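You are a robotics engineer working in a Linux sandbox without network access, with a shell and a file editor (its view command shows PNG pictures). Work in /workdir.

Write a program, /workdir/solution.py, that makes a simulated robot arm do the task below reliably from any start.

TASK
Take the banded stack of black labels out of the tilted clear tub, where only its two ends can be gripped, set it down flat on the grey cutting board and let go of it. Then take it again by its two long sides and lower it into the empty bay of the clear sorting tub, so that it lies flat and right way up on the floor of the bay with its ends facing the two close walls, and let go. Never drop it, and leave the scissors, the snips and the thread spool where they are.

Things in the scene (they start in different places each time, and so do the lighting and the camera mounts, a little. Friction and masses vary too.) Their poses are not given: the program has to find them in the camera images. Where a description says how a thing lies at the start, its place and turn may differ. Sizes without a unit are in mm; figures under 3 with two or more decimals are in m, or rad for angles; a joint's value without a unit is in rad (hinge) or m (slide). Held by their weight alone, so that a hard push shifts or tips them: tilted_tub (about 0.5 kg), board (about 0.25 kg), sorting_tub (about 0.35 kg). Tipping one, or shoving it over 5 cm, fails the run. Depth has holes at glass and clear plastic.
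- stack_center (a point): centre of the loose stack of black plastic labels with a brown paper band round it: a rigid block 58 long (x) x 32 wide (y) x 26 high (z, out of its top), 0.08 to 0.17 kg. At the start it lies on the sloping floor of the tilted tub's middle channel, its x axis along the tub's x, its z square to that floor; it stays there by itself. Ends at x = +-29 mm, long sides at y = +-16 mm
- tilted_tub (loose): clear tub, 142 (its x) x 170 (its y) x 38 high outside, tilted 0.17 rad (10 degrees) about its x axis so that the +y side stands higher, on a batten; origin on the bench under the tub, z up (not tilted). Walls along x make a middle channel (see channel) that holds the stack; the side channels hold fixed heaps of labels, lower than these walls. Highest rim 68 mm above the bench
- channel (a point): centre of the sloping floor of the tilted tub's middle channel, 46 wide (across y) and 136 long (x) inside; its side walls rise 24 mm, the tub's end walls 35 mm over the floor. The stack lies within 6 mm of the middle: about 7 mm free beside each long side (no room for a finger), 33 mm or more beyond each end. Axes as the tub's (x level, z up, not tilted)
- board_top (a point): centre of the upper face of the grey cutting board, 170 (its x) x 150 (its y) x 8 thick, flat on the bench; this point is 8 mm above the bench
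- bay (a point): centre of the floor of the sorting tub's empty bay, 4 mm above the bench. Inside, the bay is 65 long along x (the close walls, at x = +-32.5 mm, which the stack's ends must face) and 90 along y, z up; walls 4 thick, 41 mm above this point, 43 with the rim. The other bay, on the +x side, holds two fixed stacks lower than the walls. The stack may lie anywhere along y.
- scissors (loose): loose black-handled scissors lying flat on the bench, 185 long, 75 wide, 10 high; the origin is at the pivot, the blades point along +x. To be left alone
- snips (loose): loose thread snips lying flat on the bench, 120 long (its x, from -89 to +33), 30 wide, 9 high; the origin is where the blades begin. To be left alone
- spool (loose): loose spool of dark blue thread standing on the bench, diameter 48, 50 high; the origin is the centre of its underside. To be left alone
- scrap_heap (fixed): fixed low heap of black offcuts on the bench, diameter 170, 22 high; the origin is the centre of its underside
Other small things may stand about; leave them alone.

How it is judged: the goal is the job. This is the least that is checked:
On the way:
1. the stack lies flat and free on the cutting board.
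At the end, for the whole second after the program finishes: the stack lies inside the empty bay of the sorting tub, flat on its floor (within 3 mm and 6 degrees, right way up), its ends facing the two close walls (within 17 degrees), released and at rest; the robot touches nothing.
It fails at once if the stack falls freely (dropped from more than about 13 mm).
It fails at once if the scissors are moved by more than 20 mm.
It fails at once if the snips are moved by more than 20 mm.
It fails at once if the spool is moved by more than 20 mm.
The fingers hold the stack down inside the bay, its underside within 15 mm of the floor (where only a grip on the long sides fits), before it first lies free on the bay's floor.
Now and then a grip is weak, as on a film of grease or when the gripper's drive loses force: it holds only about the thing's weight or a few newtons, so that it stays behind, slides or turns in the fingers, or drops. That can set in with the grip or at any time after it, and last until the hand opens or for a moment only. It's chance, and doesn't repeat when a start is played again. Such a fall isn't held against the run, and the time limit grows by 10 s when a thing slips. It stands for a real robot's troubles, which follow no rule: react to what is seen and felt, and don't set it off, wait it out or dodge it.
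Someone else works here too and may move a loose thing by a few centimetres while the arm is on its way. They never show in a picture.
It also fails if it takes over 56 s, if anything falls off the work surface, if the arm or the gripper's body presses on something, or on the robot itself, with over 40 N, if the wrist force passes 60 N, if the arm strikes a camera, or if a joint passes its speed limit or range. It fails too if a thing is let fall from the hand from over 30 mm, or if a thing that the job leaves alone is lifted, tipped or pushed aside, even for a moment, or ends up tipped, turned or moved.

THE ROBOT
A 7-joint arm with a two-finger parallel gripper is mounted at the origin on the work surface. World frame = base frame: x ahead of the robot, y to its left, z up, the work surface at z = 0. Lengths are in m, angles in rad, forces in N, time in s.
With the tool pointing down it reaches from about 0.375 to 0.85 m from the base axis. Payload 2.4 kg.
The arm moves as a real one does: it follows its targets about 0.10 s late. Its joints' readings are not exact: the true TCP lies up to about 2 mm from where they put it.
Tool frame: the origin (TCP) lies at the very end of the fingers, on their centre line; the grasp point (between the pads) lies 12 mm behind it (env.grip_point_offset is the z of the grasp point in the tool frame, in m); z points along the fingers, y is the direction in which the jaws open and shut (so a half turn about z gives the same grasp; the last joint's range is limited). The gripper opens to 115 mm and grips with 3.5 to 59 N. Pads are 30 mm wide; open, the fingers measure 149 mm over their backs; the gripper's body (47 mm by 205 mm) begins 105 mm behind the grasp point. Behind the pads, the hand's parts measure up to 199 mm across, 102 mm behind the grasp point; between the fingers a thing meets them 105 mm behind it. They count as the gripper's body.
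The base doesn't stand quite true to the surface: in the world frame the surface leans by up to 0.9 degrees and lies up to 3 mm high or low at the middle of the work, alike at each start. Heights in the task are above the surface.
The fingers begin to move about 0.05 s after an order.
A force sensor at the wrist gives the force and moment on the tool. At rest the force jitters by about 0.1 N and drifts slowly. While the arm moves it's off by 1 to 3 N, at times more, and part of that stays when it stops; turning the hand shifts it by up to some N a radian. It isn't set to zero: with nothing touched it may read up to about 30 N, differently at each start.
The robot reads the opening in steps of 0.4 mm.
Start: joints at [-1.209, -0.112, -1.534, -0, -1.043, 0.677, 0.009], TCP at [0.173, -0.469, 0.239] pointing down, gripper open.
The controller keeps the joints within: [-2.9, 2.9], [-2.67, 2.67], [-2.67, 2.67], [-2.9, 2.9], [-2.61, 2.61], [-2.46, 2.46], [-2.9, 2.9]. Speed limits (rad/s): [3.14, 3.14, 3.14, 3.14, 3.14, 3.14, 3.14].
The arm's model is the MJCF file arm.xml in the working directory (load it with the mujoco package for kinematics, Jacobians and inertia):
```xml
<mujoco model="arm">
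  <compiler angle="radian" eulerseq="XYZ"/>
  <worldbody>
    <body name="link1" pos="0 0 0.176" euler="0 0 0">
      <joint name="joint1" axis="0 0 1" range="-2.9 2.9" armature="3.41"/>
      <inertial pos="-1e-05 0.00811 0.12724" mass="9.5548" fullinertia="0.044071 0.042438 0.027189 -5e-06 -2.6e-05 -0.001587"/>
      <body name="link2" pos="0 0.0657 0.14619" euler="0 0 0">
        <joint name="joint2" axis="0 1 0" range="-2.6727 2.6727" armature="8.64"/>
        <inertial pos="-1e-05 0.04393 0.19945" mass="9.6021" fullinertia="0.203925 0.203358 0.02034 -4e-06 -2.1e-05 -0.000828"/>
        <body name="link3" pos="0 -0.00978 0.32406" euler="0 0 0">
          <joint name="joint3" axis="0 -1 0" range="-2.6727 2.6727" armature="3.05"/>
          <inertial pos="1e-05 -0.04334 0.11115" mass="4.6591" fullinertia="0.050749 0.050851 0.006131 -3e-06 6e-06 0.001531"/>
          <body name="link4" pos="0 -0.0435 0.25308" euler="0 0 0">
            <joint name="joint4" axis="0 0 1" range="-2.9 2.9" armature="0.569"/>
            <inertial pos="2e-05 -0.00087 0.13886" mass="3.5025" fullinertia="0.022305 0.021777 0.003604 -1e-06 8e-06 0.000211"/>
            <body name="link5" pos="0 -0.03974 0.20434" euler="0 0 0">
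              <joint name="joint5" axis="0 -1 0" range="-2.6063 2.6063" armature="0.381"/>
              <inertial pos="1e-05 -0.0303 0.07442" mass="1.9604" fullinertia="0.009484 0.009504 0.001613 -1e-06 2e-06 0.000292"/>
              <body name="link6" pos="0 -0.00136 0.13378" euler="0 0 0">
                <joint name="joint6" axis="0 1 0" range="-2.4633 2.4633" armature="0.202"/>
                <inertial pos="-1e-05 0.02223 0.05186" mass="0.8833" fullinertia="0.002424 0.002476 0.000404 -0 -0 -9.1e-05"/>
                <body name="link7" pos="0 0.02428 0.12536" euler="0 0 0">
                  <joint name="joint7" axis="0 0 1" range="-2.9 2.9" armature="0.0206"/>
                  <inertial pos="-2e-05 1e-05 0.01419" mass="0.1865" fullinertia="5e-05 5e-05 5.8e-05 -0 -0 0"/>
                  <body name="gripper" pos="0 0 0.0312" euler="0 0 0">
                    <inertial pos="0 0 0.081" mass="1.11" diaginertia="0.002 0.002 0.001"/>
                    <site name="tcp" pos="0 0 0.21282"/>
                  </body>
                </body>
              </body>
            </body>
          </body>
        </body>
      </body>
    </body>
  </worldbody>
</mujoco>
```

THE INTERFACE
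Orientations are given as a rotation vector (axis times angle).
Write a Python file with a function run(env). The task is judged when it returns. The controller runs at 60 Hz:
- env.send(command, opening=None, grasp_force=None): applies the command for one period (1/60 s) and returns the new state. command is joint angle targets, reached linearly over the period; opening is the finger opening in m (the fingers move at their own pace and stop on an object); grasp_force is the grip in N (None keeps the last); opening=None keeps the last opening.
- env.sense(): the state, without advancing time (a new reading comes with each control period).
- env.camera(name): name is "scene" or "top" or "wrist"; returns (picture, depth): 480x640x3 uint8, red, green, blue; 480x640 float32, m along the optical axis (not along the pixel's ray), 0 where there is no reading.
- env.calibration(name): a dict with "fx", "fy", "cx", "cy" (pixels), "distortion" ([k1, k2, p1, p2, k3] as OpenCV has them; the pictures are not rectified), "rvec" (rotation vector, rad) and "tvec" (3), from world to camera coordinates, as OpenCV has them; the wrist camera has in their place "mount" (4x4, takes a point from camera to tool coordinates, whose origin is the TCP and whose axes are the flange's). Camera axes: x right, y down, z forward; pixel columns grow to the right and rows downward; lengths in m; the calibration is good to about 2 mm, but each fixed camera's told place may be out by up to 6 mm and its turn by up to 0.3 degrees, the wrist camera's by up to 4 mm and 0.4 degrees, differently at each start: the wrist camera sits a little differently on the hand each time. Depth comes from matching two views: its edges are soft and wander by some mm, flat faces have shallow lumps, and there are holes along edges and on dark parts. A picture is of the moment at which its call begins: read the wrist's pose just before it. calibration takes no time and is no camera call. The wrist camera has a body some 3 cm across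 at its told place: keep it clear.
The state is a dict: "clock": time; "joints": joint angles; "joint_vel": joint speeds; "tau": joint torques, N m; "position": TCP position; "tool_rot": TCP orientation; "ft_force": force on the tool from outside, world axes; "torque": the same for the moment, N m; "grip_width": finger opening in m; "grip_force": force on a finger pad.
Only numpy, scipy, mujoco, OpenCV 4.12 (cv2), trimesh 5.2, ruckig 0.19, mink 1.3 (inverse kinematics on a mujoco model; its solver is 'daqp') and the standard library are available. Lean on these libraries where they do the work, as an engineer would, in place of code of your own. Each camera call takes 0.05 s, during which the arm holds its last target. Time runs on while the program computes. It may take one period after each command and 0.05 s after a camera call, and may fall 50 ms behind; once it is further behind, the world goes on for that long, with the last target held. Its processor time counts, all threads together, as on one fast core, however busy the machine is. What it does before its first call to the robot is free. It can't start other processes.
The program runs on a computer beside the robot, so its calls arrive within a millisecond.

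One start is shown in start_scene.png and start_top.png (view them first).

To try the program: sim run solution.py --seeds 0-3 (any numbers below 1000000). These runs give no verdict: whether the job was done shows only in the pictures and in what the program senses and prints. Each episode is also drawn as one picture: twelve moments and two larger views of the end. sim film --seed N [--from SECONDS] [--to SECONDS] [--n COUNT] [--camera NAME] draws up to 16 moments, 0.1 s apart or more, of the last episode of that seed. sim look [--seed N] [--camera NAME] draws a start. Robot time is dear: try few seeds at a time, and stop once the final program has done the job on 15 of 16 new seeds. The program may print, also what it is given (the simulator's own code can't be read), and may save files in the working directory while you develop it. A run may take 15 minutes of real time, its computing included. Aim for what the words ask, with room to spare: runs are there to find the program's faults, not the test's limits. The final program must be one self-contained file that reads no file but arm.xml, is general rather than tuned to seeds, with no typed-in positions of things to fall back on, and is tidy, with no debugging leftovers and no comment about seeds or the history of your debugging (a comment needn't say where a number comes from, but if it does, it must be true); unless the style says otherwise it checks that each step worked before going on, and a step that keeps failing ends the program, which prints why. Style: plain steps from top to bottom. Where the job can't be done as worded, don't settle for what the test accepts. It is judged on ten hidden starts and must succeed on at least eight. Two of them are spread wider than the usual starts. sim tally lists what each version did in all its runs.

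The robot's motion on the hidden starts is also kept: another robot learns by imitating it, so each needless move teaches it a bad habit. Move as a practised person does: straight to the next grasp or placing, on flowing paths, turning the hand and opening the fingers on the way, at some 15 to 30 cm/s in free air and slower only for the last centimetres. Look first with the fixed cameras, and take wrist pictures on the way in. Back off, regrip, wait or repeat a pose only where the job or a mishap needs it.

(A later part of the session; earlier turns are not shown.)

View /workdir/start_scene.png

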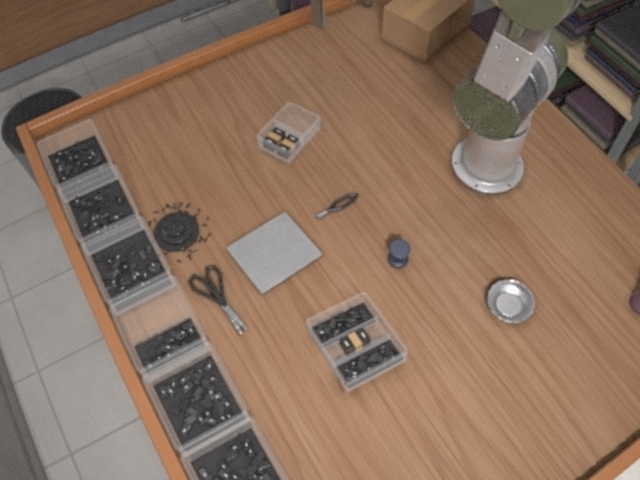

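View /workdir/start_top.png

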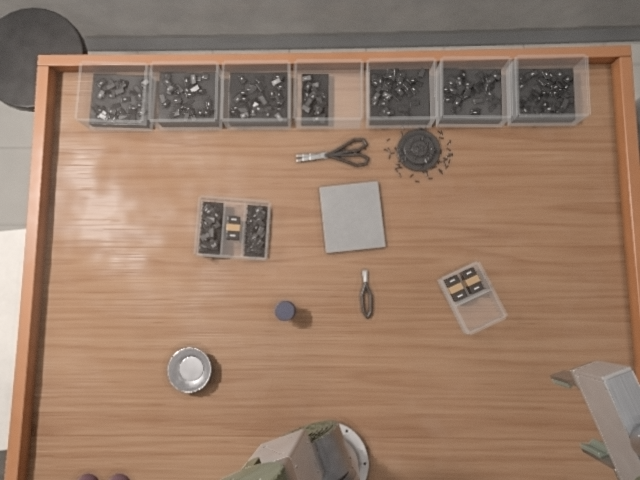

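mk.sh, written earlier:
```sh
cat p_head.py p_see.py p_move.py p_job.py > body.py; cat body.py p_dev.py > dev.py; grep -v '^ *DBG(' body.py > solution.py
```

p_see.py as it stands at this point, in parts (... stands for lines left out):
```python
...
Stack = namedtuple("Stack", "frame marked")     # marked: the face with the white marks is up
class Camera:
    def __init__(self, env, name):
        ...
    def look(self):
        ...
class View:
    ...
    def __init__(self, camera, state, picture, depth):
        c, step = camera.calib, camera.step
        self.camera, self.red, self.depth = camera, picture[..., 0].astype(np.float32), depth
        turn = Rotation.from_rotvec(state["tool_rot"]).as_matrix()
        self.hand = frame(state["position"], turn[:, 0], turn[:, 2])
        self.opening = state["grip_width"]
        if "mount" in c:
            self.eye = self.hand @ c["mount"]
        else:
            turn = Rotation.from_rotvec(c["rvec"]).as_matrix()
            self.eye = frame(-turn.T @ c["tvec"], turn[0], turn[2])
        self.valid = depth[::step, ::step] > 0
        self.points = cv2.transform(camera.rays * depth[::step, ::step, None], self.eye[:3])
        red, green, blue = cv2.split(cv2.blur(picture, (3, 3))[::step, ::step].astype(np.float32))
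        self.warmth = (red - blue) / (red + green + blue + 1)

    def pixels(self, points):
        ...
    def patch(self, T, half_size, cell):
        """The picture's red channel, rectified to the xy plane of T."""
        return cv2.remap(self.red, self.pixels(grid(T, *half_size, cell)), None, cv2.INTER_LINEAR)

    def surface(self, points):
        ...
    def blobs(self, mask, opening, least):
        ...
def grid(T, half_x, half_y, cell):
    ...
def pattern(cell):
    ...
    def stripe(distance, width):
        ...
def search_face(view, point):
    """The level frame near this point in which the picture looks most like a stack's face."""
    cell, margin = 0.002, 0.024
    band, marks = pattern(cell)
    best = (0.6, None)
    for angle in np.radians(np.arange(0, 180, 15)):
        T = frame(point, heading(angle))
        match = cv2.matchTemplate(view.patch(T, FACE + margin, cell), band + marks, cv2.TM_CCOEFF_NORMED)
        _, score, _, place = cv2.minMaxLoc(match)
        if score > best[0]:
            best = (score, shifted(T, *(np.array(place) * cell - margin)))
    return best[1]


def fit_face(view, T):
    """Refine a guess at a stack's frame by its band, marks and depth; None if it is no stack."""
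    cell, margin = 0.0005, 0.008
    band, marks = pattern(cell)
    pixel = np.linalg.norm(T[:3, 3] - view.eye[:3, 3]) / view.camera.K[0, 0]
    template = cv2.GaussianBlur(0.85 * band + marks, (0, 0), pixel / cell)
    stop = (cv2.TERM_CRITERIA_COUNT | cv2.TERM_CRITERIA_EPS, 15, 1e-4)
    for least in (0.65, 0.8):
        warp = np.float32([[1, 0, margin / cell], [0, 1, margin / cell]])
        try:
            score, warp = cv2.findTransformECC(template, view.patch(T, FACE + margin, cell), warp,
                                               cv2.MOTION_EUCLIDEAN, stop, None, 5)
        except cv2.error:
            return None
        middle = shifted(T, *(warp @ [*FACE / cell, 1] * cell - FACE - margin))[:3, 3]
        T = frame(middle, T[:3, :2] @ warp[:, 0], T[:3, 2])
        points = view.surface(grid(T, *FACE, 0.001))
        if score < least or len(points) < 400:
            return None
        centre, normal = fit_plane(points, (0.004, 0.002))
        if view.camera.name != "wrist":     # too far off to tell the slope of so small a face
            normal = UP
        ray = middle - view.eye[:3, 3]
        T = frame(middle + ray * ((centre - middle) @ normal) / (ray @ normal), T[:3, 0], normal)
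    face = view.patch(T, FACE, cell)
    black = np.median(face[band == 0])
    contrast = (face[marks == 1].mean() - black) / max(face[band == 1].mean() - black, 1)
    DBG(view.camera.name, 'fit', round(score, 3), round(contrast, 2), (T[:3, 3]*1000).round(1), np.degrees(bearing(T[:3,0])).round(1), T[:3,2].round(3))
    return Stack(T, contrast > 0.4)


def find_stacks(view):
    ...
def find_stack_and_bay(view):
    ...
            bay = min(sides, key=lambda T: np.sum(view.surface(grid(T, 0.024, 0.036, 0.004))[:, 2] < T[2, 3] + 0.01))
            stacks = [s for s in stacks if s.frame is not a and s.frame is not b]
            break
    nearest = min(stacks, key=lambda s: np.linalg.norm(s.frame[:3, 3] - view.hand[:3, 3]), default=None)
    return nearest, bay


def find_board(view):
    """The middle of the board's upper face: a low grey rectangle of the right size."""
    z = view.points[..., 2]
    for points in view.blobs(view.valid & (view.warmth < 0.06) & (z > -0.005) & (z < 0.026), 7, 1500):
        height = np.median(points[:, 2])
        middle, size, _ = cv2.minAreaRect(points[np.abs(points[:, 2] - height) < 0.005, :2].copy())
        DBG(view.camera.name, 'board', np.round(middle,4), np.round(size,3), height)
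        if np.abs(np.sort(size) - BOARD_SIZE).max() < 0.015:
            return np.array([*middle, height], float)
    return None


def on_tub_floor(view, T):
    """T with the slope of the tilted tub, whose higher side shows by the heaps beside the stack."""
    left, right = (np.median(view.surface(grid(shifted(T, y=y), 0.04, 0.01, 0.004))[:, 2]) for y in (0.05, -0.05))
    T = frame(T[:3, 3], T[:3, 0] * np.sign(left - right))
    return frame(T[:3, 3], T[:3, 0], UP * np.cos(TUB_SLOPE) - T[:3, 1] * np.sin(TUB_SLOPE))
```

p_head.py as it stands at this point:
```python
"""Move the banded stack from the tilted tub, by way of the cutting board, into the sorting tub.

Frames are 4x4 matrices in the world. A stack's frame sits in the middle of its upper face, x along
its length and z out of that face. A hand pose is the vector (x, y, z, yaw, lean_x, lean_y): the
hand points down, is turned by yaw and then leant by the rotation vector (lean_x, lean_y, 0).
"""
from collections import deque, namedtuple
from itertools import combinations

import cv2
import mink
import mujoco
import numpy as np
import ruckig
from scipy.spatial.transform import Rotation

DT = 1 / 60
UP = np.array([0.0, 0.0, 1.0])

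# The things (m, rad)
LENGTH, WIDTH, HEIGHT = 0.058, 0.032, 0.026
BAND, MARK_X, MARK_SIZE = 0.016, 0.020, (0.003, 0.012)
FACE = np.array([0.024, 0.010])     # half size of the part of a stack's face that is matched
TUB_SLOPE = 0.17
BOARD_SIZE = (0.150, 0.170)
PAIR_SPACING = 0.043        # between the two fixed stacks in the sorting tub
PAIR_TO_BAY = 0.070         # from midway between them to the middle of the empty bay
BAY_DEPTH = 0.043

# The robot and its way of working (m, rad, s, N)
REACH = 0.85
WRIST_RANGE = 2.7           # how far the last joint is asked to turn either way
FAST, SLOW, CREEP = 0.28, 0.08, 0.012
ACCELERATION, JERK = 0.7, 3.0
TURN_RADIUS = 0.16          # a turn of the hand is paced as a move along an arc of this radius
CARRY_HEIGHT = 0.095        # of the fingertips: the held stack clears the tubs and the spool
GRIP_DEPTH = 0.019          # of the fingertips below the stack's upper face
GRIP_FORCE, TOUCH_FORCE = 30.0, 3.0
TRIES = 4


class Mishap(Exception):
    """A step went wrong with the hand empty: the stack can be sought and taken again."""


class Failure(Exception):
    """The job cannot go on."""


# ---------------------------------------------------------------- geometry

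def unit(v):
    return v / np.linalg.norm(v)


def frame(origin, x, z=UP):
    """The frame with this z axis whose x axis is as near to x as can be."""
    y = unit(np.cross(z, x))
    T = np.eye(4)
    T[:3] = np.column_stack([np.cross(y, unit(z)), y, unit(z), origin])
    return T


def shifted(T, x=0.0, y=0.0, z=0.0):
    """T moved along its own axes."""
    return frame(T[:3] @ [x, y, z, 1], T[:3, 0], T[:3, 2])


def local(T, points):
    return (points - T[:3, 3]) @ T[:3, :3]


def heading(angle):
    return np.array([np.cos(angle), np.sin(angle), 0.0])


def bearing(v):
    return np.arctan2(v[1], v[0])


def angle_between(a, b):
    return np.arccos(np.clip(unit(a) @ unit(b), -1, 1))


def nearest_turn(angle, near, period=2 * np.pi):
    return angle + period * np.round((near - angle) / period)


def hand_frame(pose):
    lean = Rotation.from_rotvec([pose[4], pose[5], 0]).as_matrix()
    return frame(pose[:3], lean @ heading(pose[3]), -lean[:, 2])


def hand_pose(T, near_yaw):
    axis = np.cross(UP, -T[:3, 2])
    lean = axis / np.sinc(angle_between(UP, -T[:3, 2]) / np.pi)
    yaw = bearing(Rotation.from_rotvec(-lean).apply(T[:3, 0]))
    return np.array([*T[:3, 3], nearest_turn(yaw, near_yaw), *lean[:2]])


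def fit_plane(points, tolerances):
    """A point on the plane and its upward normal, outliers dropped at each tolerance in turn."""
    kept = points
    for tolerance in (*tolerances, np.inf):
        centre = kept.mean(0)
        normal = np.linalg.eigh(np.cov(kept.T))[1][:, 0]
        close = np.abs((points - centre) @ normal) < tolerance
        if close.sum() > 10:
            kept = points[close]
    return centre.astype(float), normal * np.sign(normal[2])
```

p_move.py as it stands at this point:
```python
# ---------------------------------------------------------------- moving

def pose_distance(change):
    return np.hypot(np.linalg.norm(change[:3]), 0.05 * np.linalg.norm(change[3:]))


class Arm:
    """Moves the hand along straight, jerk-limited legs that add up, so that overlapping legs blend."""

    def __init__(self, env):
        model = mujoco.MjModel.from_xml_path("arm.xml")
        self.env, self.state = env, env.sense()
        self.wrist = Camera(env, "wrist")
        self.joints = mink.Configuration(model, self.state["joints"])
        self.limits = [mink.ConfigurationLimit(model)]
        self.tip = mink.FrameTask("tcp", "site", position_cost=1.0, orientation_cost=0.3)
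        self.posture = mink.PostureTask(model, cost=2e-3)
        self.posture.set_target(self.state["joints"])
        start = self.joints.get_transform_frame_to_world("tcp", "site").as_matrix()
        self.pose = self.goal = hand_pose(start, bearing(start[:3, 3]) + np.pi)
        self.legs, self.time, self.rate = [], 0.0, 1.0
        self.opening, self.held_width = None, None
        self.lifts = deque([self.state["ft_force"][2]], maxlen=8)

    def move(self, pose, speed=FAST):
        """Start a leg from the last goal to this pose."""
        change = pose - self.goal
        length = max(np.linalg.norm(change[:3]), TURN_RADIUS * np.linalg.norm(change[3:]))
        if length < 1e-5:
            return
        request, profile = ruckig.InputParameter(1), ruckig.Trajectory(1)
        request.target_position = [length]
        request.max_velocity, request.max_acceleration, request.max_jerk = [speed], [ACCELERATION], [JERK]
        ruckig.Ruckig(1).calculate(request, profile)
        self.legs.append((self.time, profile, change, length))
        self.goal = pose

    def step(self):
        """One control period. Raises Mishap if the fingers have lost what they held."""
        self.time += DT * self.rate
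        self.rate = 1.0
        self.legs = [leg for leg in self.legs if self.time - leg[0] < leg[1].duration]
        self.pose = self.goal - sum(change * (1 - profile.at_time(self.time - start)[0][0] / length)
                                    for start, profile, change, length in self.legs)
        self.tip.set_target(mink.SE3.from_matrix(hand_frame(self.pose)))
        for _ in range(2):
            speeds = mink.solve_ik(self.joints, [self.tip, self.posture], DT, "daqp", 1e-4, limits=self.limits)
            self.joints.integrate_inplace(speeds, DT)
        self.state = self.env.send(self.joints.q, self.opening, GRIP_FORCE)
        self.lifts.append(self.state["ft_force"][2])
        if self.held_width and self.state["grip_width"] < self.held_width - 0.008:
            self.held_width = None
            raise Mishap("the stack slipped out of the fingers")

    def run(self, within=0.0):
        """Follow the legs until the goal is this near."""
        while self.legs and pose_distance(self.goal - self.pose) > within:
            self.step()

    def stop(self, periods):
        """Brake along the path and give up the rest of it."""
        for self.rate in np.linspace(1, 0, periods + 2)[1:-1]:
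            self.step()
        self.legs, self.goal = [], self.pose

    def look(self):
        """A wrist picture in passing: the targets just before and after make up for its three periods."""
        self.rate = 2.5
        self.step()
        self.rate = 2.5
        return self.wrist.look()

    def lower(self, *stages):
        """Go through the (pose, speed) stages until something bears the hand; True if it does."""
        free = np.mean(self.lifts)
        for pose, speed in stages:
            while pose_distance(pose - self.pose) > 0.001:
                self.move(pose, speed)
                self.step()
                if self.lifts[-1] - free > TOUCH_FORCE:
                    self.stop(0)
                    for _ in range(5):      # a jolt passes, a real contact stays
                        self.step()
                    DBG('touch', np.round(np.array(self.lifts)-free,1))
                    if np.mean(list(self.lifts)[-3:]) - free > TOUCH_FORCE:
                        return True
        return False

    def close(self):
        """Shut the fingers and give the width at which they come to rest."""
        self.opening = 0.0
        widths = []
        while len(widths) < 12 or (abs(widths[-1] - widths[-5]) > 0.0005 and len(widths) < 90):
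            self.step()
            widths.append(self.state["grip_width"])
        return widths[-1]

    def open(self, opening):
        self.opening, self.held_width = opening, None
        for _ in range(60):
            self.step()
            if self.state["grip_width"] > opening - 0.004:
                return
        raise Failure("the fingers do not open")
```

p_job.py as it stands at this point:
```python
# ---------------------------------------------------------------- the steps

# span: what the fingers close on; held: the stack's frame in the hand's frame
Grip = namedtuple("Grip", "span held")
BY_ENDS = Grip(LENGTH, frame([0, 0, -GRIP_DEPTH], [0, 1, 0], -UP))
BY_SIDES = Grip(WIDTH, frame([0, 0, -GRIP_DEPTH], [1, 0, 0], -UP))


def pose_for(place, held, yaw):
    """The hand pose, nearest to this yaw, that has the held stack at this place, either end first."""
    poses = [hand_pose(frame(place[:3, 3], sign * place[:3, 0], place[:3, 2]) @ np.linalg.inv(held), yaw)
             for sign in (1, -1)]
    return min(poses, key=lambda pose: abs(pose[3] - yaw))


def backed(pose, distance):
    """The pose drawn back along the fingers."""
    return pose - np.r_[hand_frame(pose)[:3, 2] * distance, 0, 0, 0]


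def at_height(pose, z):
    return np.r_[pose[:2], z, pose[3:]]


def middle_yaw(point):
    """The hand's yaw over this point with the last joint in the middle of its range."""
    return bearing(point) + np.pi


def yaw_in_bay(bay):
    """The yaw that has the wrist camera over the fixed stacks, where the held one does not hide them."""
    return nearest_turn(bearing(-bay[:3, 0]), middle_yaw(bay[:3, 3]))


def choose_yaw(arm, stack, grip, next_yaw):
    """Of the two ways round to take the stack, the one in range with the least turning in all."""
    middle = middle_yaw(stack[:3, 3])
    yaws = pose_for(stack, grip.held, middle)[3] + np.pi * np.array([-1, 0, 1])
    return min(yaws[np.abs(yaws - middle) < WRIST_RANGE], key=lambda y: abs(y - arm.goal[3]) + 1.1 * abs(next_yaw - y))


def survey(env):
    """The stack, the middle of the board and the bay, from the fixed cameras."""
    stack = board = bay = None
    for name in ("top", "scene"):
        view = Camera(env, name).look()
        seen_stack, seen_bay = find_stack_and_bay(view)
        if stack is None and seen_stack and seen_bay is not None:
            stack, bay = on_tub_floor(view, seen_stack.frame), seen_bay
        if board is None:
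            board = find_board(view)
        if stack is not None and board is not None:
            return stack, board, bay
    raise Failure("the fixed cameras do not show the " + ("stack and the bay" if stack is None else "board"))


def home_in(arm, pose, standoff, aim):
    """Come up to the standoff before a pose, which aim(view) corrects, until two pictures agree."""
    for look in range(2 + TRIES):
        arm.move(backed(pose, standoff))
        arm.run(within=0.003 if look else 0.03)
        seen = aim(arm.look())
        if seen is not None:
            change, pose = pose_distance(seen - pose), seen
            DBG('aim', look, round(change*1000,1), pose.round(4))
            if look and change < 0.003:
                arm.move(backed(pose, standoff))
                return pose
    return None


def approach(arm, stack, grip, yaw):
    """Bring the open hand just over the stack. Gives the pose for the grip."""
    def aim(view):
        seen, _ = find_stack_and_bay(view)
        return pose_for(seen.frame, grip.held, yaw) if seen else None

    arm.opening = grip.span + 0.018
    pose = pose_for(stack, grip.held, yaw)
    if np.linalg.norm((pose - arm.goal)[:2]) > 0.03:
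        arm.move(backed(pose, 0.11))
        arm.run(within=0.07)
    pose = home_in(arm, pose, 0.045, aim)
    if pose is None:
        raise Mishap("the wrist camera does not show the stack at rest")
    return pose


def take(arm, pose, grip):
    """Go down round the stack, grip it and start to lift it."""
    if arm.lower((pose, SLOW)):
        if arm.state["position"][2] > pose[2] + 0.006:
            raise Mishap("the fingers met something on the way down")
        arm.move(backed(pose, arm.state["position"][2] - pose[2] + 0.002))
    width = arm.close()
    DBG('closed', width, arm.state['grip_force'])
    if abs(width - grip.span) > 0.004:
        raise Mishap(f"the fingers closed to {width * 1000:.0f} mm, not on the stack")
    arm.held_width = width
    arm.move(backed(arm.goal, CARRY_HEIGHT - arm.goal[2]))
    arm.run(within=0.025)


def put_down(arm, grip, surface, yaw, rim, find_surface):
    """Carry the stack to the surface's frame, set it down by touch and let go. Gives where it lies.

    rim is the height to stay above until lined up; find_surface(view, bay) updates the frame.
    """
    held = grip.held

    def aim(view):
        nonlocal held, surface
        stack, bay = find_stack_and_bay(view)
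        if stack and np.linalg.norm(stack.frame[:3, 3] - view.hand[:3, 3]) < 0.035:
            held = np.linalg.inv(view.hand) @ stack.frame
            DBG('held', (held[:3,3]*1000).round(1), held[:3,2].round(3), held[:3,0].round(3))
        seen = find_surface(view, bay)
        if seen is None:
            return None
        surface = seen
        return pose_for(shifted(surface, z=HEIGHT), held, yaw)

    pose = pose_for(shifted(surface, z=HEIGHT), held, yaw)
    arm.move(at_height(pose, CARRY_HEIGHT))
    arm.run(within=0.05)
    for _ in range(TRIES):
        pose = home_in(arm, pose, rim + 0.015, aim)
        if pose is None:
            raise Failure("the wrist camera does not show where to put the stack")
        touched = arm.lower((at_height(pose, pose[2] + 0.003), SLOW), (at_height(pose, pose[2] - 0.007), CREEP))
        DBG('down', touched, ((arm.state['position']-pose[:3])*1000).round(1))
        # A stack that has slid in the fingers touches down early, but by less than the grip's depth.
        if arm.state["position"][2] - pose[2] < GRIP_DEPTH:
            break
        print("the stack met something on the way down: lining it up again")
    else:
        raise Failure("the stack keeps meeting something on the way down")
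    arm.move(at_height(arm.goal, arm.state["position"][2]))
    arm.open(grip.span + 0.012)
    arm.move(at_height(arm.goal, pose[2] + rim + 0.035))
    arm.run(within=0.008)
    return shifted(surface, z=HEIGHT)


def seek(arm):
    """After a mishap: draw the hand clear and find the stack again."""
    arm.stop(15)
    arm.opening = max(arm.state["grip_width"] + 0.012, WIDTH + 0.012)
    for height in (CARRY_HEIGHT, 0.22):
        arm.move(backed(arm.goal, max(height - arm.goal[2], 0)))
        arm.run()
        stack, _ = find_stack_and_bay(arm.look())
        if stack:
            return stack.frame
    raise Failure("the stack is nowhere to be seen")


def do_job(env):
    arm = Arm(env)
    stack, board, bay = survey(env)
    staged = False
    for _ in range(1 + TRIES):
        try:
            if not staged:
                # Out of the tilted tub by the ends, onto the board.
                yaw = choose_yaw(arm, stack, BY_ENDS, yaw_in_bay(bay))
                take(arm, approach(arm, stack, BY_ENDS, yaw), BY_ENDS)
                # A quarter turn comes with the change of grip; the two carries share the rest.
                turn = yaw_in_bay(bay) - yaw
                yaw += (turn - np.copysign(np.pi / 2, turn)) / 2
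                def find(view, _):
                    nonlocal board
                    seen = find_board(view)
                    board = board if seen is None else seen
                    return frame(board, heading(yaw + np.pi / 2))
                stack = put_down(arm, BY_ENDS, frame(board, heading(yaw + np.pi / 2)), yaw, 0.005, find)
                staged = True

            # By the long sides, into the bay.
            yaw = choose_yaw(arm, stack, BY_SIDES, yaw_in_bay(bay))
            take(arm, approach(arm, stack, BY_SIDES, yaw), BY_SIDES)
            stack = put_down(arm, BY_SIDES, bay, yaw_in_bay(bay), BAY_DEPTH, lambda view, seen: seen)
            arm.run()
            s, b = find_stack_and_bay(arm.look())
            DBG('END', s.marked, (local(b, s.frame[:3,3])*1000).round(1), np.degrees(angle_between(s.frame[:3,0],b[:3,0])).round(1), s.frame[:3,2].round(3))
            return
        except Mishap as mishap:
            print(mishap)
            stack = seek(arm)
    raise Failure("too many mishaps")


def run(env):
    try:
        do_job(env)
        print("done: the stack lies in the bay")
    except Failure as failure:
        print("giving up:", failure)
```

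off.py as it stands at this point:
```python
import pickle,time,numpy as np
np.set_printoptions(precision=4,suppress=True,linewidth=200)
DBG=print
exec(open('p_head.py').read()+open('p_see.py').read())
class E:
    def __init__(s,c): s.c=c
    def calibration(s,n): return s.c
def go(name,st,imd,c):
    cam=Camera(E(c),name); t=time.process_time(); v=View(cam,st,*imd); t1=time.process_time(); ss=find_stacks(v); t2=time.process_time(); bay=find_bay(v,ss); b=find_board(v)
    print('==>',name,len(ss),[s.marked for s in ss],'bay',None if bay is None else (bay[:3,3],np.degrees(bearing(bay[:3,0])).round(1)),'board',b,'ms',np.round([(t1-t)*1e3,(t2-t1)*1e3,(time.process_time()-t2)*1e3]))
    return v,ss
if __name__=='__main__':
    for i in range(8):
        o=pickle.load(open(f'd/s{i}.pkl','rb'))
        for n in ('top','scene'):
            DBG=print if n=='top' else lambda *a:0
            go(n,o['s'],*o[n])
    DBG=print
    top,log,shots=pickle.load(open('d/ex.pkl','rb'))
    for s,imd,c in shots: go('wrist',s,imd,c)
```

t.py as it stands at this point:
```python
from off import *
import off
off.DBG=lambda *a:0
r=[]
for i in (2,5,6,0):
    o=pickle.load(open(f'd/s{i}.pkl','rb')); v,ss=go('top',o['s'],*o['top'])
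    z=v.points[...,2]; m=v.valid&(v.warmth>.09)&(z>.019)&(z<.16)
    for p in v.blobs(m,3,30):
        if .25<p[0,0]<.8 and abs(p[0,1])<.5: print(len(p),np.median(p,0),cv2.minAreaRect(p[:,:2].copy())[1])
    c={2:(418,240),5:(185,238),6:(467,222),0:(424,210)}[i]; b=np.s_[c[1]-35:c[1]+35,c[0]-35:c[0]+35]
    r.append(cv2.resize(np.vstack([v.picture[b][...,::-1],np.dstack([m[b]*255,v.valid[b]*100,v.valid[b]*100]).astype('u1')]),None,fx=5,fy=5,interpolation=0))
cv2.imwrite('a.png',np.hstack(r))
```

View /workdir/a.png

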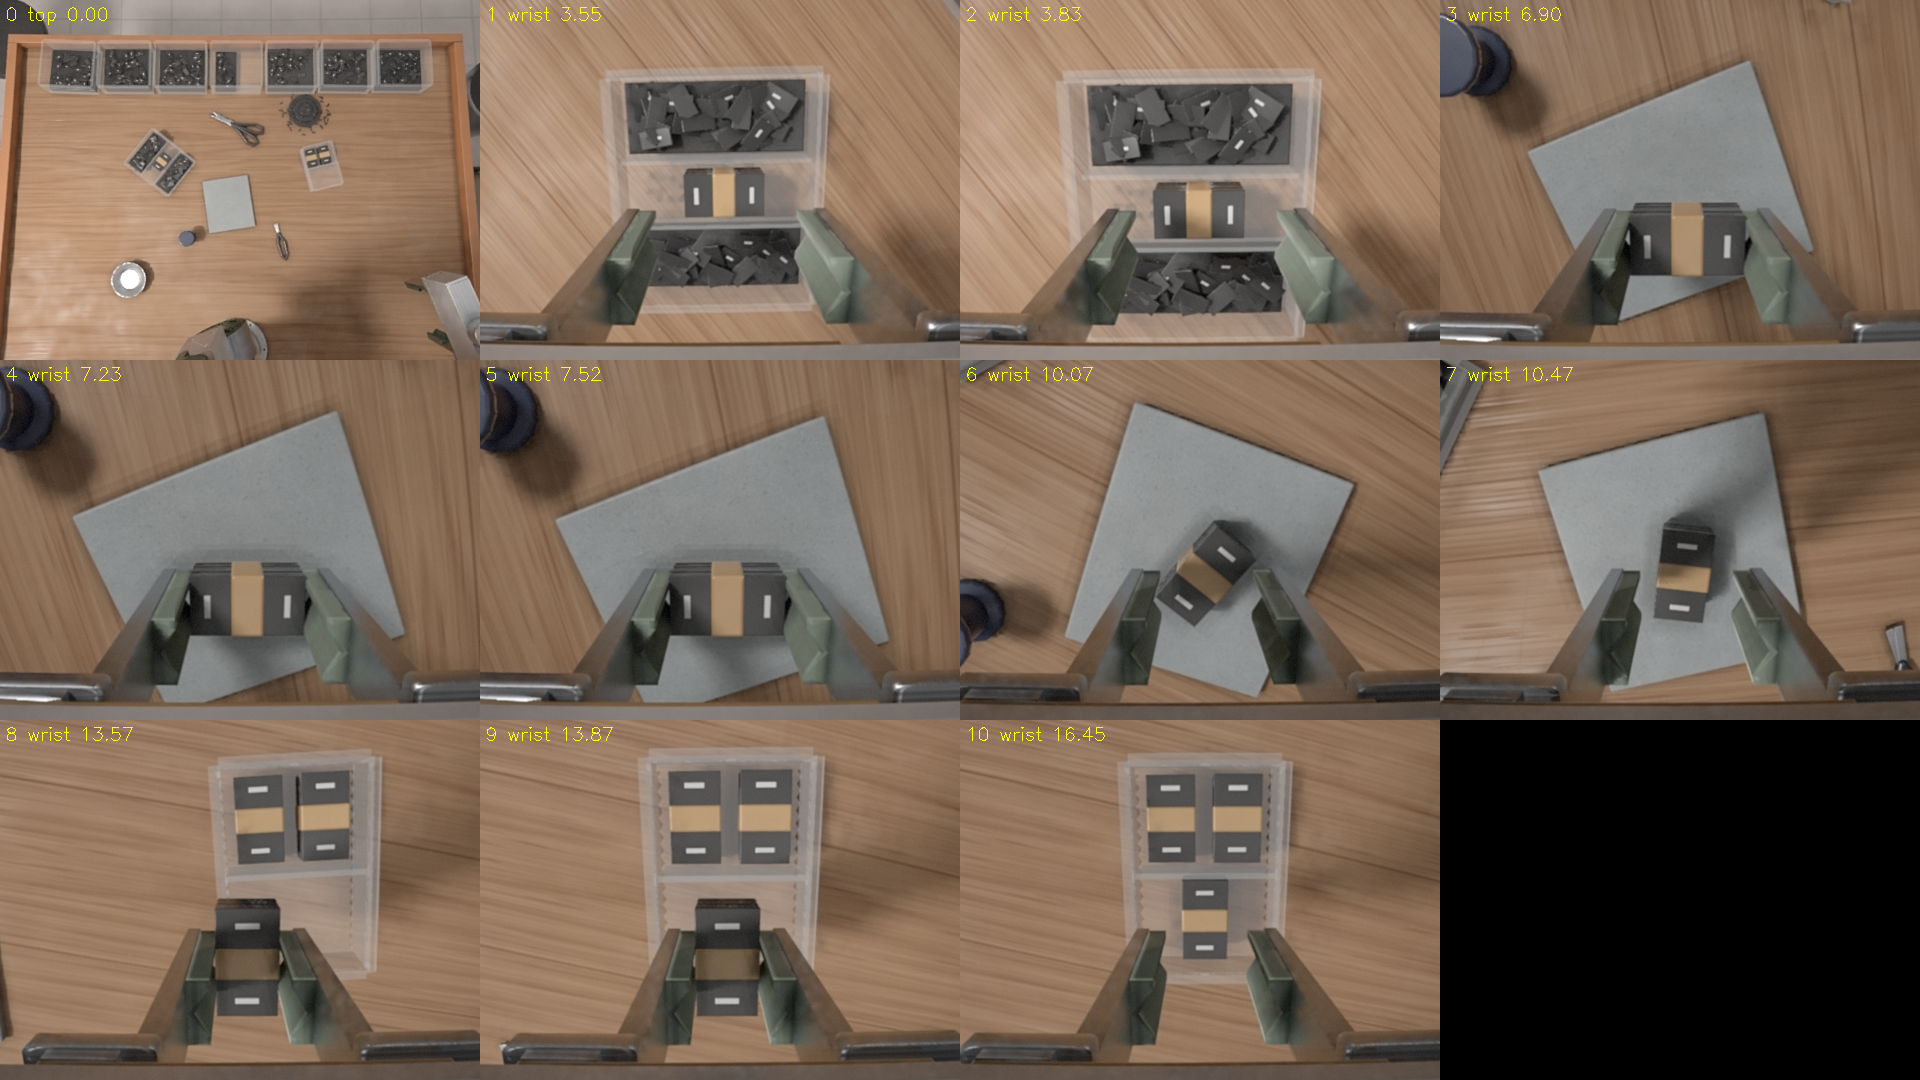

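```bash
cd /workdir; python - <<'E'
s=open('p_see.py').read()
s=s.replace('''        """The picture's red channel, rectified to the xy plane of T."""
        return cv2.remap(self.red, self.pixels(grid(T, *half_size, cell)), None, cv2.INTER_LINEAR)''','''        """The red channel rectified to the xy plane of T, as a logarithm so that shade keeps its contrast."""
        return np.log(10 + cv2.remap(self.red, self.pixels(grid(T, *half_size, cell)), None, cv2.INTER_LINEAR))''')
s=s.replace("max(face[band == 1].mean() - black, 1)","max(face[band == 1].mean() - black, 0.1)").replace("for least in (0.65, 0.8)","for least in (0.6, 0.7)").replace("best = (0.6, None)","best = (0.5, None)")
open('p_see.py','w').write(s)
E
cat > re.py.tmp <<'E'
E
rm re.py.tmp; cat > redo.py <<'E'
import pickle,sys,time,numpy as np
np.set_printoptions(precision=4,suppress=True,linewidth=200)
DBG=print
exec(open('p_head.py').read()+open('p_see.py').read())
class E:
    def __init__(s,c): s.c=c
    def calibration(s,n): return s.c
log,shots,lines=pickle.load(open(sys.argv[1],'rb'))
for i,(n,s,r,c) in enumerate(shots):
    cam=Camera(E(c),n); t=time.process_time(); v=View(cam,s,*r); st,b=find_stack_and_bay(v); print('--',i,n,round(s['clock'],2),st is not None,b is not None,round((time.process_time()-t)*1000),'ms')
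E
OMP_NUM_THREADS=1 python redo.py d/r403335104.pkl
```

```text
top fit 0.938 0.85 [ 608.7 -284.1   35.7] 12.7 [0. 0. 1.]
top fit 0.933 0.9 [ 599.3 -241.9   32.9] 13.4 [0. 0. 1.]
top fit 0.937 0.88 [586.3 240.   50.3] 141.5 [0. 0. 1.]
-- 0 top 0.0 True True 42 ms
wrist fit 0.993 1.07 [580.8 239.8  47. ] 142.4 [-0.103 -0.14   0.985]
-- 1 wrist 3.55 True False 13 ms
wrist fit 0.919 1.19 [581.4 240.2  47.2] 142.2 [-0.104 -0.137  0.985]
-- 2 wrist 3.83 True False 14 ms
wrist fit 0.923 0.88 [455.9  29.4 100.6] 165.8 [-0.006 -0.008  1.   ]
-- 3 wrist 6.9 True False 12 ms
wrist fit 0.925 0.88 [449.8  28.8  59.7] 166.4 [ 0.005 -0.001  1.   ]
-- 4 wrist 7.23 True False 22 ms
wrist fit 0.929 0.9 [447.7  31.9  57. ] 167.0 [0.002 0.001 1.   ]
-- 5 wrist 7.52 True False 13 ms
wrist fit 0.894 1.7 [447.8  25.2  38. ] 168.2 [-0.001 -0.003  1.   ]
-- 6 wrist 10.07 True False 12 ms
wrist fit 0.838 1.04 [446.8  25.2  37.9] 168.6 [-0.005 -0.007  1.   ]
-- 7 wrist 10.47 True False 12 ms
wrist fit 0.99 1.03 [ 605.1 -284.6   34.9] 13.3 [-0.001 -0.011  1.   ]
wrist fit 0.994 1.12 [ 594.9 -241.8   35.1] 13.4 [-0.005 -0.004  1.   ]
wrist fit 0.821 1.98 [ 525.5 -244.7  113.8] 10.2 [ 0.    -0.006  1.   ]
-- 8 wrist 13.57 True True 40 ms
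wrist fit 0.994 1.1 [ 605.1 -284.7   35.1] 13.4 [-0.    -0.012  1.   ]
wrist fit 0.995 1.11 [ 594.9 -242.    35.1] 13.4 [-0.009 -0.003  1.   ]
wrist fit 0.843 1.97 [ 531.  -276.2   99.6] 13.0 [ 0.009 -0.004  1.   ]
-- 9 wrist 13.87 True True 39 ms
wrist fit 0.993 1.1 [ 605.1 -284.6   35.1] 13.4 [-0.004 -0.009  1.   ]
wrist fit 0.994 1.11 [ 594.9 -241.9   35.2] 13.4 [-0.007 -0.001  1.   ]
wrist fit 0.993 1.1 [ 532.1 -279.8   34.8] 13.4 [-0.    -0.009  1.   ]
-- 10 wrist 16.45 True True 29 ms
```

```bash
cd /workdir; python - <<'E'
s=open('p_see.py').read()
s=s.replace('''        """The red channel rectified to the xy plane of T, as a logarithm so that shade keeps its contrast."""
        return np.log(10 + cv2.remap(self.red, self.pixels(grid(T, *half_size, cell)), None, cv2.INTER_LINEAR))''','''        """The picture rectified to the xy plane of T: brightness plus brownness, which shade leaves alone."""
        colours = cv2.remap(self.picture, self.pixels(grid(T, *half_size, cell)), None, cv2.INTER_LINEAR)
        red, _, blue = cv2.split(np.log(colours + np.float32(10)))
        return red + 1.5 * (red - blue)''')
s=s.replace("self.camera, self.red, self.depth = camera, picture[..., 0].astype(np.float32), depth","self.camera, self.picture, self.depth = camera, picture, depth")
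s=s.replace("0.85 * band + marks","1.6 * band + marks").replace("cell), band + marks,","cell), 1.6 * band + marks,").replace("contrast > 0.4","contrast > 0.2")
open('p_see.py','w').write(s)
E
OMP_NUM_THREADS=1 python redo.py d/r403335104.pkl; python off.py | grep -v board\ \\[.*\\]\ 0 | cut -c1-150
```

```text
top fit 0.965 0.34 [ 608.7 -284.1   35.7] 12.8 [0. 0. 1.]
top fit 0.97 0.37 [ 599.3 -241.6   32.9] 13.4 [0. 0. 1.]
top fit 0.972 0.37 [586.3 239.9  50.3] 141.6 [0. 0. 1.]
-- 0 top 0.0 True True 47 ms
wrist fit 0.992 0.59 [580.8 239.8  47. ] 142.4 [-0.103 -0.139  0.985]
-- 1 wrist 3.55 True False 13 ms
wrist fit 0.969 0.6 [581.5 240.2  47.2] 142.4 [-0.104 -0.137  0.985]
-- 2 wrist 3.83 True False 14 ms
wrist fit 0.966 0.49 [455.9  29.5 100.6] 166.1 [-0.003 -0.005  1.   ]
-- 3 wrist 6.9 True False 13 ms
wrist fit 0.967 0.49 [449.7  28.9  59.7] 166.6 [ 0.005 -0.007  1.   ]
-- 4 wrist 7.23 True False 25 ms
wrist fit 0.97 0.5 [447.6  32.   57. ] 167.3 [0.002 0.001 1.   ]
-- 5 wrist 7.52 True False 14 ms
wrist fit 0.965 0.79 [447.8  25.3  38. ] 168.2 [-0.001 -0.003  1.   ]
-- 6 wrist 10.07 True False 13 ms
wrist fit 0.929 0.5 [446.7  25.1  37.9] 168.7 [-0.004 -0.004  1.   ]
-- 7 wrist 10.47 True False 13 ms
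wrist fit 0.989 0.57 [ 605.1 -284.6   35. ] 13.3 [-0.002 -0.01   1.   ]
wrist fit 0.995 0.61 [ 594.9 -241.8   35. ] 13.3 [-0.004 -0.004  1.   ]
wrist fit 0.935 0.82 [ 525.5 -244.7  113.8] 10.1 [ 0.001 -0.008  1.   ]
-- 8 wrist 13.57 True True 44 ms
wrist fit 0.991 0.59 [ 605.1 -284.7   35.1] 13.4 [-0.    -0.012  1.   ]
wrist fit 0.995 0.61 [ 594.9 -242.    35.2] 13.4 [-0.009 -0.001  1.   ]
wrist fit 0.945 0.83 [ 531.  -276.2   99.6] 13.0 [ 0.008 -0.002  1.   ]
-- 9 wrist 13.87 True True 48 ms
wrist fit 0.99 0.6 [ 605.  -284.6   35.1] 13.4 [-0.004 -0.009  1.   ]
wrist fit 0.994 0.61 [ 594.8 -241.9   35.2] 13.4 [-0.007 -0.002  1.   ]
wrist fit 0.991 0.6 [ 532.1 -279.8   34.8] 13.4 [-0.    -0.008  1.   ]
-- 10 wrist 16.45 True True 31 ms
top fit 0.965 0.34 [ 608.7 -284.1   35.7] 12.8 [0. 0. 1.]
top fit 0.97 0.37 [ 599.3 -241.6   32.9] 13.4 [0. 0. 1.]
top fit 0.972 0.37 [586.3 239.9  50.3] 141.6 [0. 0. 1.]
Traceback (most recent call last):
  File "/workdir/off.py", line 17, in <module>
    go(n,o['s'],*o[n])
    ~~^^^^^^^^^^^^^^^^
  File "/workdir/off.py", line 9, in go
    cam=Camera(E(c),name); t=time.process_time(); v=View(cam,st,*imd); t1=time.process_time(); ss=find_stacks(v); t2=time.process_time(); bay=find_bay(v,ss); b=find_board(v)
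                                                                                                                                              ^^^^^^^^
NameError: name 'find_bay' is not defined. Did you mean: 'find_board'?
```

```bash
cd /workdir; python - <<'E'
s=open('p_see.py').read()
a=s.index('def find_board'); b=s.index('def on_tub_floor')
s=s[:a]+'''def find_board(view):
    """The middle of the board's upper face: a grey rectangle of the right size, just above the wood."""
    low = view.valid & (np.abs(view.points[..., 2]) < 0.025)
    wood = low & (view.warmth > 0.1)
    if wood.sum() < 5000:
        return None
    centre, normal = fit_plane(view.points[wood][::40], (0.008, 0.004))
    height = cv2.medianBlur(((view.points - centre) @ normal).astype(np.float32), 5)
    grey = view.warmth < 0.55 * np.median(view.warmth[wood][::40])
    for points in view.blobs(low & grey & (np.abs(height - BOARD_THICKNESS) < 0.005), 5, 1500):
        middle, size, _ = cv2.minAreaRect(points[:, :2].copy())
        excess = np.sort(size) - BOARD_SIZE     # the hand may hide some of it
        DBG(view.camera.name, 'board', np.round(middle,4), np.round(size,3), np.median(points[:, 2]))
        if -0.04 < excess.min() and excess.max() < 0.02 and np.hypot(*middle) < REACH:
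            return np.array([*middle, np.median(points[:, 2])], float)
    return None


'''+s[b:]
open('p_see.py','w').write(s)
h=open('p_head.py').read()
h=h.replace("BOARD_SIZE = (0.150, 0.170)","BOARD_SIZE, BOARD_THICKNESS = (0.150, 0.170), 0.008").replace("ACCELERATION, JERK = 0.7, 3.0","ACCELERATION, JERK, LIFT_JERK = 0.7, 3.0, 1.3")
open('p_head.py','w').write(h)
m=open('p_move.py').read()
m=m.replace("def move(self, pose, speed=FAST):","def move(self, pose, speed=FAST, jerk=JERK):").replace("[ACCELERATION], [JERK]","[ACCELERATION], [jerk]")
open('p_move.py','w').write(m)
j=open('p_job.py').read()
j=j[:j.index('def home_in')]+'''def home_in(arm, pose, standoff, aim):
    """Come up to the standoff before a pose, which aim(view) corrects, until it holds still in the pictures."""
    wider = 0.0
    for look in range(2 + TRIES):
        arm.move(backed(pose, standoff + wider))
        arm.run(within=0.008 if look else 0.035)
        seen = aim(arm.look())
        if seen is None:
            wider = min(wider + 0.06, 0.12) if look else 0.0    # step back for a wider view
            continue
        change, pose = pose_distance(seen - pose), seen
        DBG('aim', look, round(change*1000,1), pose.round(4))
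        if look and not wider and change < 0.003:
            arm.move(backed(pose, standoff))
            return pose
        wider = 0.0
    return None


def approach(arm, stack, grip, yaw):
    """Bring the open hand just over the stack. Gives the stack's frame as seen from there."""
    def aim(view):
        seen, _ = find_stack_and_bay(view)
        return pose_for(seen.frame, grip.held, yaw) if seen else None

    arm.opening = grip.opening
    pose = pose_for(stack, grip.held, yaw)
    if np.linalg.norm((pose - arm.goal)[:2]) > 0.03:
        arm.move(backed(pose, 0.11))
        arm.run(within=0.07)
    pose = home_in(arm, pose, 0.045, aim)
    if pose is None:
        raise Mishap("the wrist camera does not show the stack at rest")
    return hand_frame(pose) @ grip.held


def take(arm, stack, grip):
    """Go down round the stack, grip it and lift it."""
    pose = pose_for(stack, grip.held, arm.goal[3])
    if arm.lower((pose, SLOW)):
        short = arm.state["position"][2] - pose[2]
        if short > 0.007:
            raise Mishap("the fingers met something on the way down")
        arm.move(backed(pose, short + 0.002))
    width = arm.close()
    DBG('closed', width, arm.state['grip_force'])
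    if abs(width - grip.span) > 0.004:
        raise Mishap(f"the fingers closed to {width * 1000:.0f} mm, not on the stack")
    arm.held_width = width
    arm.move(backed(arm.goal, CARRY_HEIGHT - arm.goal[2]), jerk=LIFT_JERK)
    arm.run(within=0.025)


def put_down(arm, grip, spot, yaw, rim, update):
    """Carry the stack to a spot (a frame on a surface), set it down by touch, let go and draw back.

    The stack stays above the rim until it is lined up. update(view, bay, spot) gives the spot as a
    wrist picture shows it. Stack and spot are measured in the same picture, so that the camera's
    own error cancels. Gives the spot as last seen.
    """
    held = grip.held

    def aim(view):
        nonlocal held, spot
        stack, bay = find_stack_and_bay(view)
        if stack and np.linalg.norm(stack.frame[:3, 3] - view.hand[:3, 3]) < 0.035:
            held = np.linalg.inv(view.hand) @ stack.frame
            DBG('held', (held[:3,3]*1000).round(1), held[:3,2].round(3), held[:3,0].round(3))
        seen = update(view, bay, spot)
        if seen is None:
            return None
        spot = seen
        return pose_for(shifted(spot, z=HEIGHT), held, yaw)

    pose = pose_for(shifted(spot, z=HEIGHT), held, yaw)
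    arm.move(at_height(pose, CARRY_HEIGHT))
    arm.run(within=0.05)
    for _ in range(TRIES):
        pose = home_in(arm, pose, rim + 0.017, aim)
        if pose is None:
            raise Failure("the wrist camera does not show where to put the stack")
        touched = arm.lower((at_height(pose, pose[2] + 0.003), SLOW), (at_height(pose, pose[2] - 0.007), CREEP))
        DBG('down', touched, ((arm.state['position']-pose[:3])*1000).round(1))
        # A stack that has slid in the fingers touches down early, but by less than the grip's depth.
        if arm.state["position"][2] - pose[2] < GRIP_DEPTH:
            break
        print("the stack met something on the way down: lining it up again")
    else:
        raise Failure("the stack keeps meeting something on the way down")
    arm.move(at_height(arm.goal, arm.state["position"][2]))
    arm.open(grip.opening)
    arm.move(at_height(arm.goal, pose[2] + rim + 0.04), jerk=LIFT_JERK)
    arm.run(within=0.012)
    return spot


def spot_on_board(view, _, spot):
    """The spot at the board's height as seen; it follows the board sideways only if that has moved."""
    board = find_board(view)
    if board is None:
        return None
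    moved = np.linalg.norm(board[:2] - spot[:2, 3]) > 0.025
    return frame(board if moved else [*spot[:2, 3], board[2]], spot[:3, 0])


def spot_in_bay(_, bay, __):
    return bay


def lies_flat_at(stack, spot, leeway):
    """Whether the stack lies flat on the spot's surface, within the leeway along its x and y."""
    offset = np.abs(local(shifted(spot, z=HEIGHT), stack[:3, 3]))
    return np.all(offset < [*leeway, 0.003]) and angle_between(stack[:3, 2], UP) < np.radians(4)


def check_in_bay(arm):
    stack, bay = find_stack_and_bay(arm.look())
    arm.run()
    if not stack or bay is None:
        raise Mishap("the stack is not to be seen in the bay")
    DBG('END', stack.marked, (local(bay, stack.frame[:3,3])*1000).round(1), np.degrees(angle_between(stack.frame[:3,0],bay[:3,0])).round(1), stack.frame[:3,2].round(3))
    square = abs(stack.frame[:3, 0] @ bay[:3, 0]) > np.cos(np.radians(12))
    if not (stack.marked and square and lies_flat_at(stack.frame, bay, (0.006, 0.03))):
        raise Mishap("the stack does not lie properly in the bay")


def seek(arm):
    """After a mishap: draw the hand clear and find the stack again."""
    arm.stop(15)
    if not arm.opening:
        arm.open(max(arm.state["grip_width"], WIDTH) + 0.012)
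    for height in (CARRY_HEIGHT, 0.22):
        arm.move(backed(arm.goal, max(height - arm.goal[2], 0)))
        arm.run()
        stack, _ = find_stack_and_bay(arm.look())
        if stack:
            return stack.frame
    raise Failure("the stack is nowhere to be seen")


def do_job(env):
    arm = Arm(env)
    stack, board, bay = survey(env)
    been_on_board = False
    for _ in range(1 + TRIES):
        try:
            if not been_on_board:
                # 1. Take the stack by its ends.
                yaw = choose_yaw(arm, stack, BY_ENDS, yaw_in_bay(bay))
                stack = approach(arm, stack, BY_ENDS, yaw)
                take(arm, stack, BY_ENDS)

                # 2. Set it on the board. The change of grip is a quarter turn; the carries share the rest.
                turn = yaw_in_bay(bay) - yaw
                yaw += (turn - np.copysign(np.pi / 2, turn)) / 2
                spot = put_down(arm, BY_ENDS, frame(board, heading(yaw + np.pi / 2)), yaw, 0.0, spot_on_board)
                stack, board = shifted(spot, z=HEIGHT), spot[:3, 3]

            # 3. Take it again by its long sides.
            stack = approach(arm, stack, BY_SIDES, choose_yaw(arm, stack, BY_SIDES, yaw_in_bay(bay)))
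            been_on_board = been_on_board or lies_flat_at(stack, spot, (0.06, 0.06))
            if not been_on_board:
                raise Mishap("the stack does not lie flat on the board")
            take(arm, stack, BY_SIDES)

            # 4. Lower it into the bay.
            bay = put_down(arm, BY_SIDES, bay, yaw_in_bay(bay), BAY_DEPTH, spot_in_bay)
            check_in_bay(arm)
            return
        except Mishap as mishap:
            print(mishap)
            stack = seek(arm)
    raise Failure("too many mishaps")


def run(env):
    try:
        do_job(env)
        print("done: the stack lies in the bay")
    except Failure as failure:
        print("giving up:", failure)
'''
j=j.replace('"span held")','"span opening held")').replace("Grip(LENGTH, f","Grip(LENGTH, LENGTH + 0.018, f").replace("Grip(WIDTH, f","Grip(WIDTH, WIDTH + 0.014, f").replace("# span: what the fingers close on; held","# span: what the fingers close on; opening: how wide they come and go; held")
open('p_job.py','w').write(j)
o=open('off.py').read().replace("bay=find_bay(v,ss)","bay=find_stack_and_bay(v)[1]").replace("DBG=print if n=='top' else lambda *a:0","DBG=lambda *a:0");open('off.py','w').write(o)
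E
OMP_NUM_THREADS=1 python off.py | grep '==>' | cut -c1-170; sh mk.sh; sim run dev.py --seeds 1-4
```

```text
==> top 3 [np.True_, np.True_, np.True_] bay (array([ 0.5358, -0.2785,  0.0083]), np.float64(12.9)) board [0.4537 0.0279 0.0119] ms [ 6. 34. 46.]
==> scene 3 [np.True_, np.False_, np.True_] bay (array([ 0.5231, -0.28  ,  0.0081]), np.float64(13.1)) board [0.4403 0.0264 0.0118] ms [ 4. 38. 52.]
==> top 3 [np.True_, np.True_, np.True_] bay (array([0.3719, 0.3132, 0.0085]), np.float64(-5.2)) board [0.4281 0.0084 0.0121] ms [ 4. 31. 44.]
==> scene 3 [np.False_, np.True_, np.True_] bay (array([ 0.3768,  0.3065, -0.0028]), np.float64(-5.5)) board [ 0.4321  0.0025 -0.0006] ms [ 4. 42. 55.]
==> top 3 [np.True_, np.True_, np.True_] bay (array([ 0.4602, -0.2191,  0.0124]), np.float64(-25.2)) board [0.544  0.0206 0.0164] ms [ 4. 31. 46.]
==> scene 4 [np.False_, np.False_, np.True_, np.True_] bay (array([ 0.4514, -0.2145, -0.0028]), np.float64(-25.5)) board [0.5353 0.0241 0.0009] ms [ 4. 45. 58.]
==> top 4 [np.True_, np.True_, np.True_, np.False_] bay (array([0.398 , 0.3063, 0.0061]), np.float64(-19.4)) board [0.4607 0.0862 0.0104] ms [ 4. 55. 67.]
==> scene 3 [np.False_, np.True_, np.True_] bay (array([0.3977, 0.3086, 0.002 ]), np.float64(-19.6)) board [0.4611 0.088  0.0086] ms [ 4. 30. 41.]
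==> top 3 [np.True_, np.True_, np.True_] bay (array([ 0.5527, -0.1259,  0.0015]), np.float64(-19.0)) board [0.4808 0.0498 0.0038] ms [ 4. 31. 45.]
==> scene 3 [np.True_, np.True_, np.True_] bay (array([ 0.5537, -0.1244,  0.0101]), np.float64(-18.5)) board [0.4786 0.0495 0.0121] ms [ 4. 35. 47.]
==> top 3 [np.True_, np.True_, np.True_] bay (array([0.47  , 0.3516, 0.0041]), np.float64(-26.3)) board [0.474  0.0643 0.0067] ms [ 4. 33. 46.]
==> scene 3 [np.True_, np.True_, np.True_] bay (array([0.4693, 0.3486, 0.0083]), np.float64(-25.8)) board [0.4736 0.0604 0.0096] ms [ 4. 34. 47.]
==> top 3 [np.True_, np.True_, np.True_] bay (array([ 0.5085, -0.3594,  0.0116]), np.float64(-9.3)) board [ 0.4505 -0.0519  0.0128] ms [ 4. 31. 46.]
==> scene 3 [np.True_, np.False_, np.True_] bay (array([ 0.5167, -0.3568,  0.0087]), np.float64(-9.9)) board [ 0.4577 -0.0505  0.0107] ms [ 4. 35. 49.]
==> top 3 [np.True_, np.True_, np.True_] bay (array([0.3728, 0.333 , 0.0017]), np.float64(18.6)) board [0.4596 0.0905 0.0059] ms [ 4. 31. 44.]
==> scene 3 [np.True_, np.True_, np.True_] bay (array([0.3697, 0.337 , 0.0071]), np.float64(18.3)) board [0.4542 0.0934 0.012 ] ms [ 4. 30. 42.]
==> wrist 1 [np.True_] bay None board None ms [ 2. 11. 14.]
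==> wrist 1 [np.True_] bay None board None ms [ 2. 12. 15.]
==> wrist 1 [np.True_] bay None board None ms [ 2. 12. 14.]
==> wrist 2 [np.True_, np.True_] bay (array([ 0.5317, -0.2792,  0.0091]), np.float64(13.4)) board None ms [ 1. 19. 22.]
==> wrist 2 [np.True_, np.True_] bay (array([ 0.5318, -0.2795,  0.0091]), np.float64(13.4)) board None ms [ 1. 19. 22.]
==> wrist 2 [np.True_, np.True_] bay (array([ 0.5319, -0.2797,  0.0091]), np.float64(13.4)) board None ms [ 1. 19. 23.]
seed 1: ran (16.72 s, 0.06 s of it while the program computed)
  peaks (forces smoothed over 0.04 s; joint_speed as a share of its limit): {'wrist_N': 7.07, 'joint_speed': 0.69}
  printed:
    3.64 closed 0.05797 29.984181225299835
    7.06 touch [-0.2 -0.1  8.4  2.9  2.3  8.3  7.3  7. ]
    7.06 down True [ 0.6  0.1 -0.2]
    10.14 closed 0.03179 29.99548226594925
    13.96 touch [-1.  -1.1  7.4  2.7  1.   6.2  7.3  5.7]
    13.96 down True [ 0.5  0.4 -0.3]
    15.43 END True [ 0.3  2.1 25.7] 0.7 [-0.008  0.001  1.   ]
    done: the stack lies in the bay
    d/r416393147.pkl
seed 2: ran (17.82 s, 0.06 s of it while the program computed)
  peaks (forces smoothed over 0.04 s; joint_speed as a share of its limit): {'wrist_N': 5.96, 'joint_speed': 0.69}; upsets: ['board was moved 19 mm at 2.5 s']
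  printed:
    4.99 closed 0.05797 29.98225450515747
    8.29 touch [-0.2 -0.3  3.3  2.8  0.9  6.6  4.3  7.1]
    8.29 down True [ 0.4 -0.3 -0.2]
    11.39 closed 0.03179 29.991209506988525
    15.06 touch [-0.8 -0.6  6.9  3.3  1.4  4.6  8.   5.9]
    15.06 down True [ 0.6 -0.5 -0.5]
    16.52 END True [ 0.7 -0.5 25.5] 179.6 [-0.007  0.003  1.   ]
    done: the stack lies in the bay
    d/r771082881.pkl
seed 3: ran (9.42 s, 0.16 s of it while the program computed)
  peaks (forces smoothed over 0.04 s; joint_speed as a share of its limit): {'wrist_N': 3.12, 'joint_speed': 0.26}; upsets: ['board was moved 25 mm at 5.1 s']
  printed:
    3.52 closed 0.05797 29.999422430992126
    giving up: the wrist camera does not show where to put the stack
    d/r699209617.pkl
seed 4: ran (16.98 s, 0.1 s of it while the program computed)
  peaks (forces smoothed over 0.04 s; joint_speed as a share of its limit): {'wrist_N': 5.57, 'joint_speed': 0.69}
  printed:
    4.97 closed 0.05797 29.99912738800049
    8.33 touch [0.  0.1 9.2 3.  1.6 7.8 6.8 5.6]
    8.33 down True [ 0.8 -0.  -0.2]
    11.43 closed 0.03179 29.98259872198105
    giving up: the wrist camera does not show where to put the stack
    d/r050446406.pkl
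seed 1 drawn, picture: /workdir/pics/film_15_1.png
seed 2 drawn, picture: /workdir/pics/film_15_2.png
seed 3 drawn, picture: /workdir/pics/film_15_3.png
seed 4 drawn, picture: /workdir/pics/film_15_4.png
4 run
```

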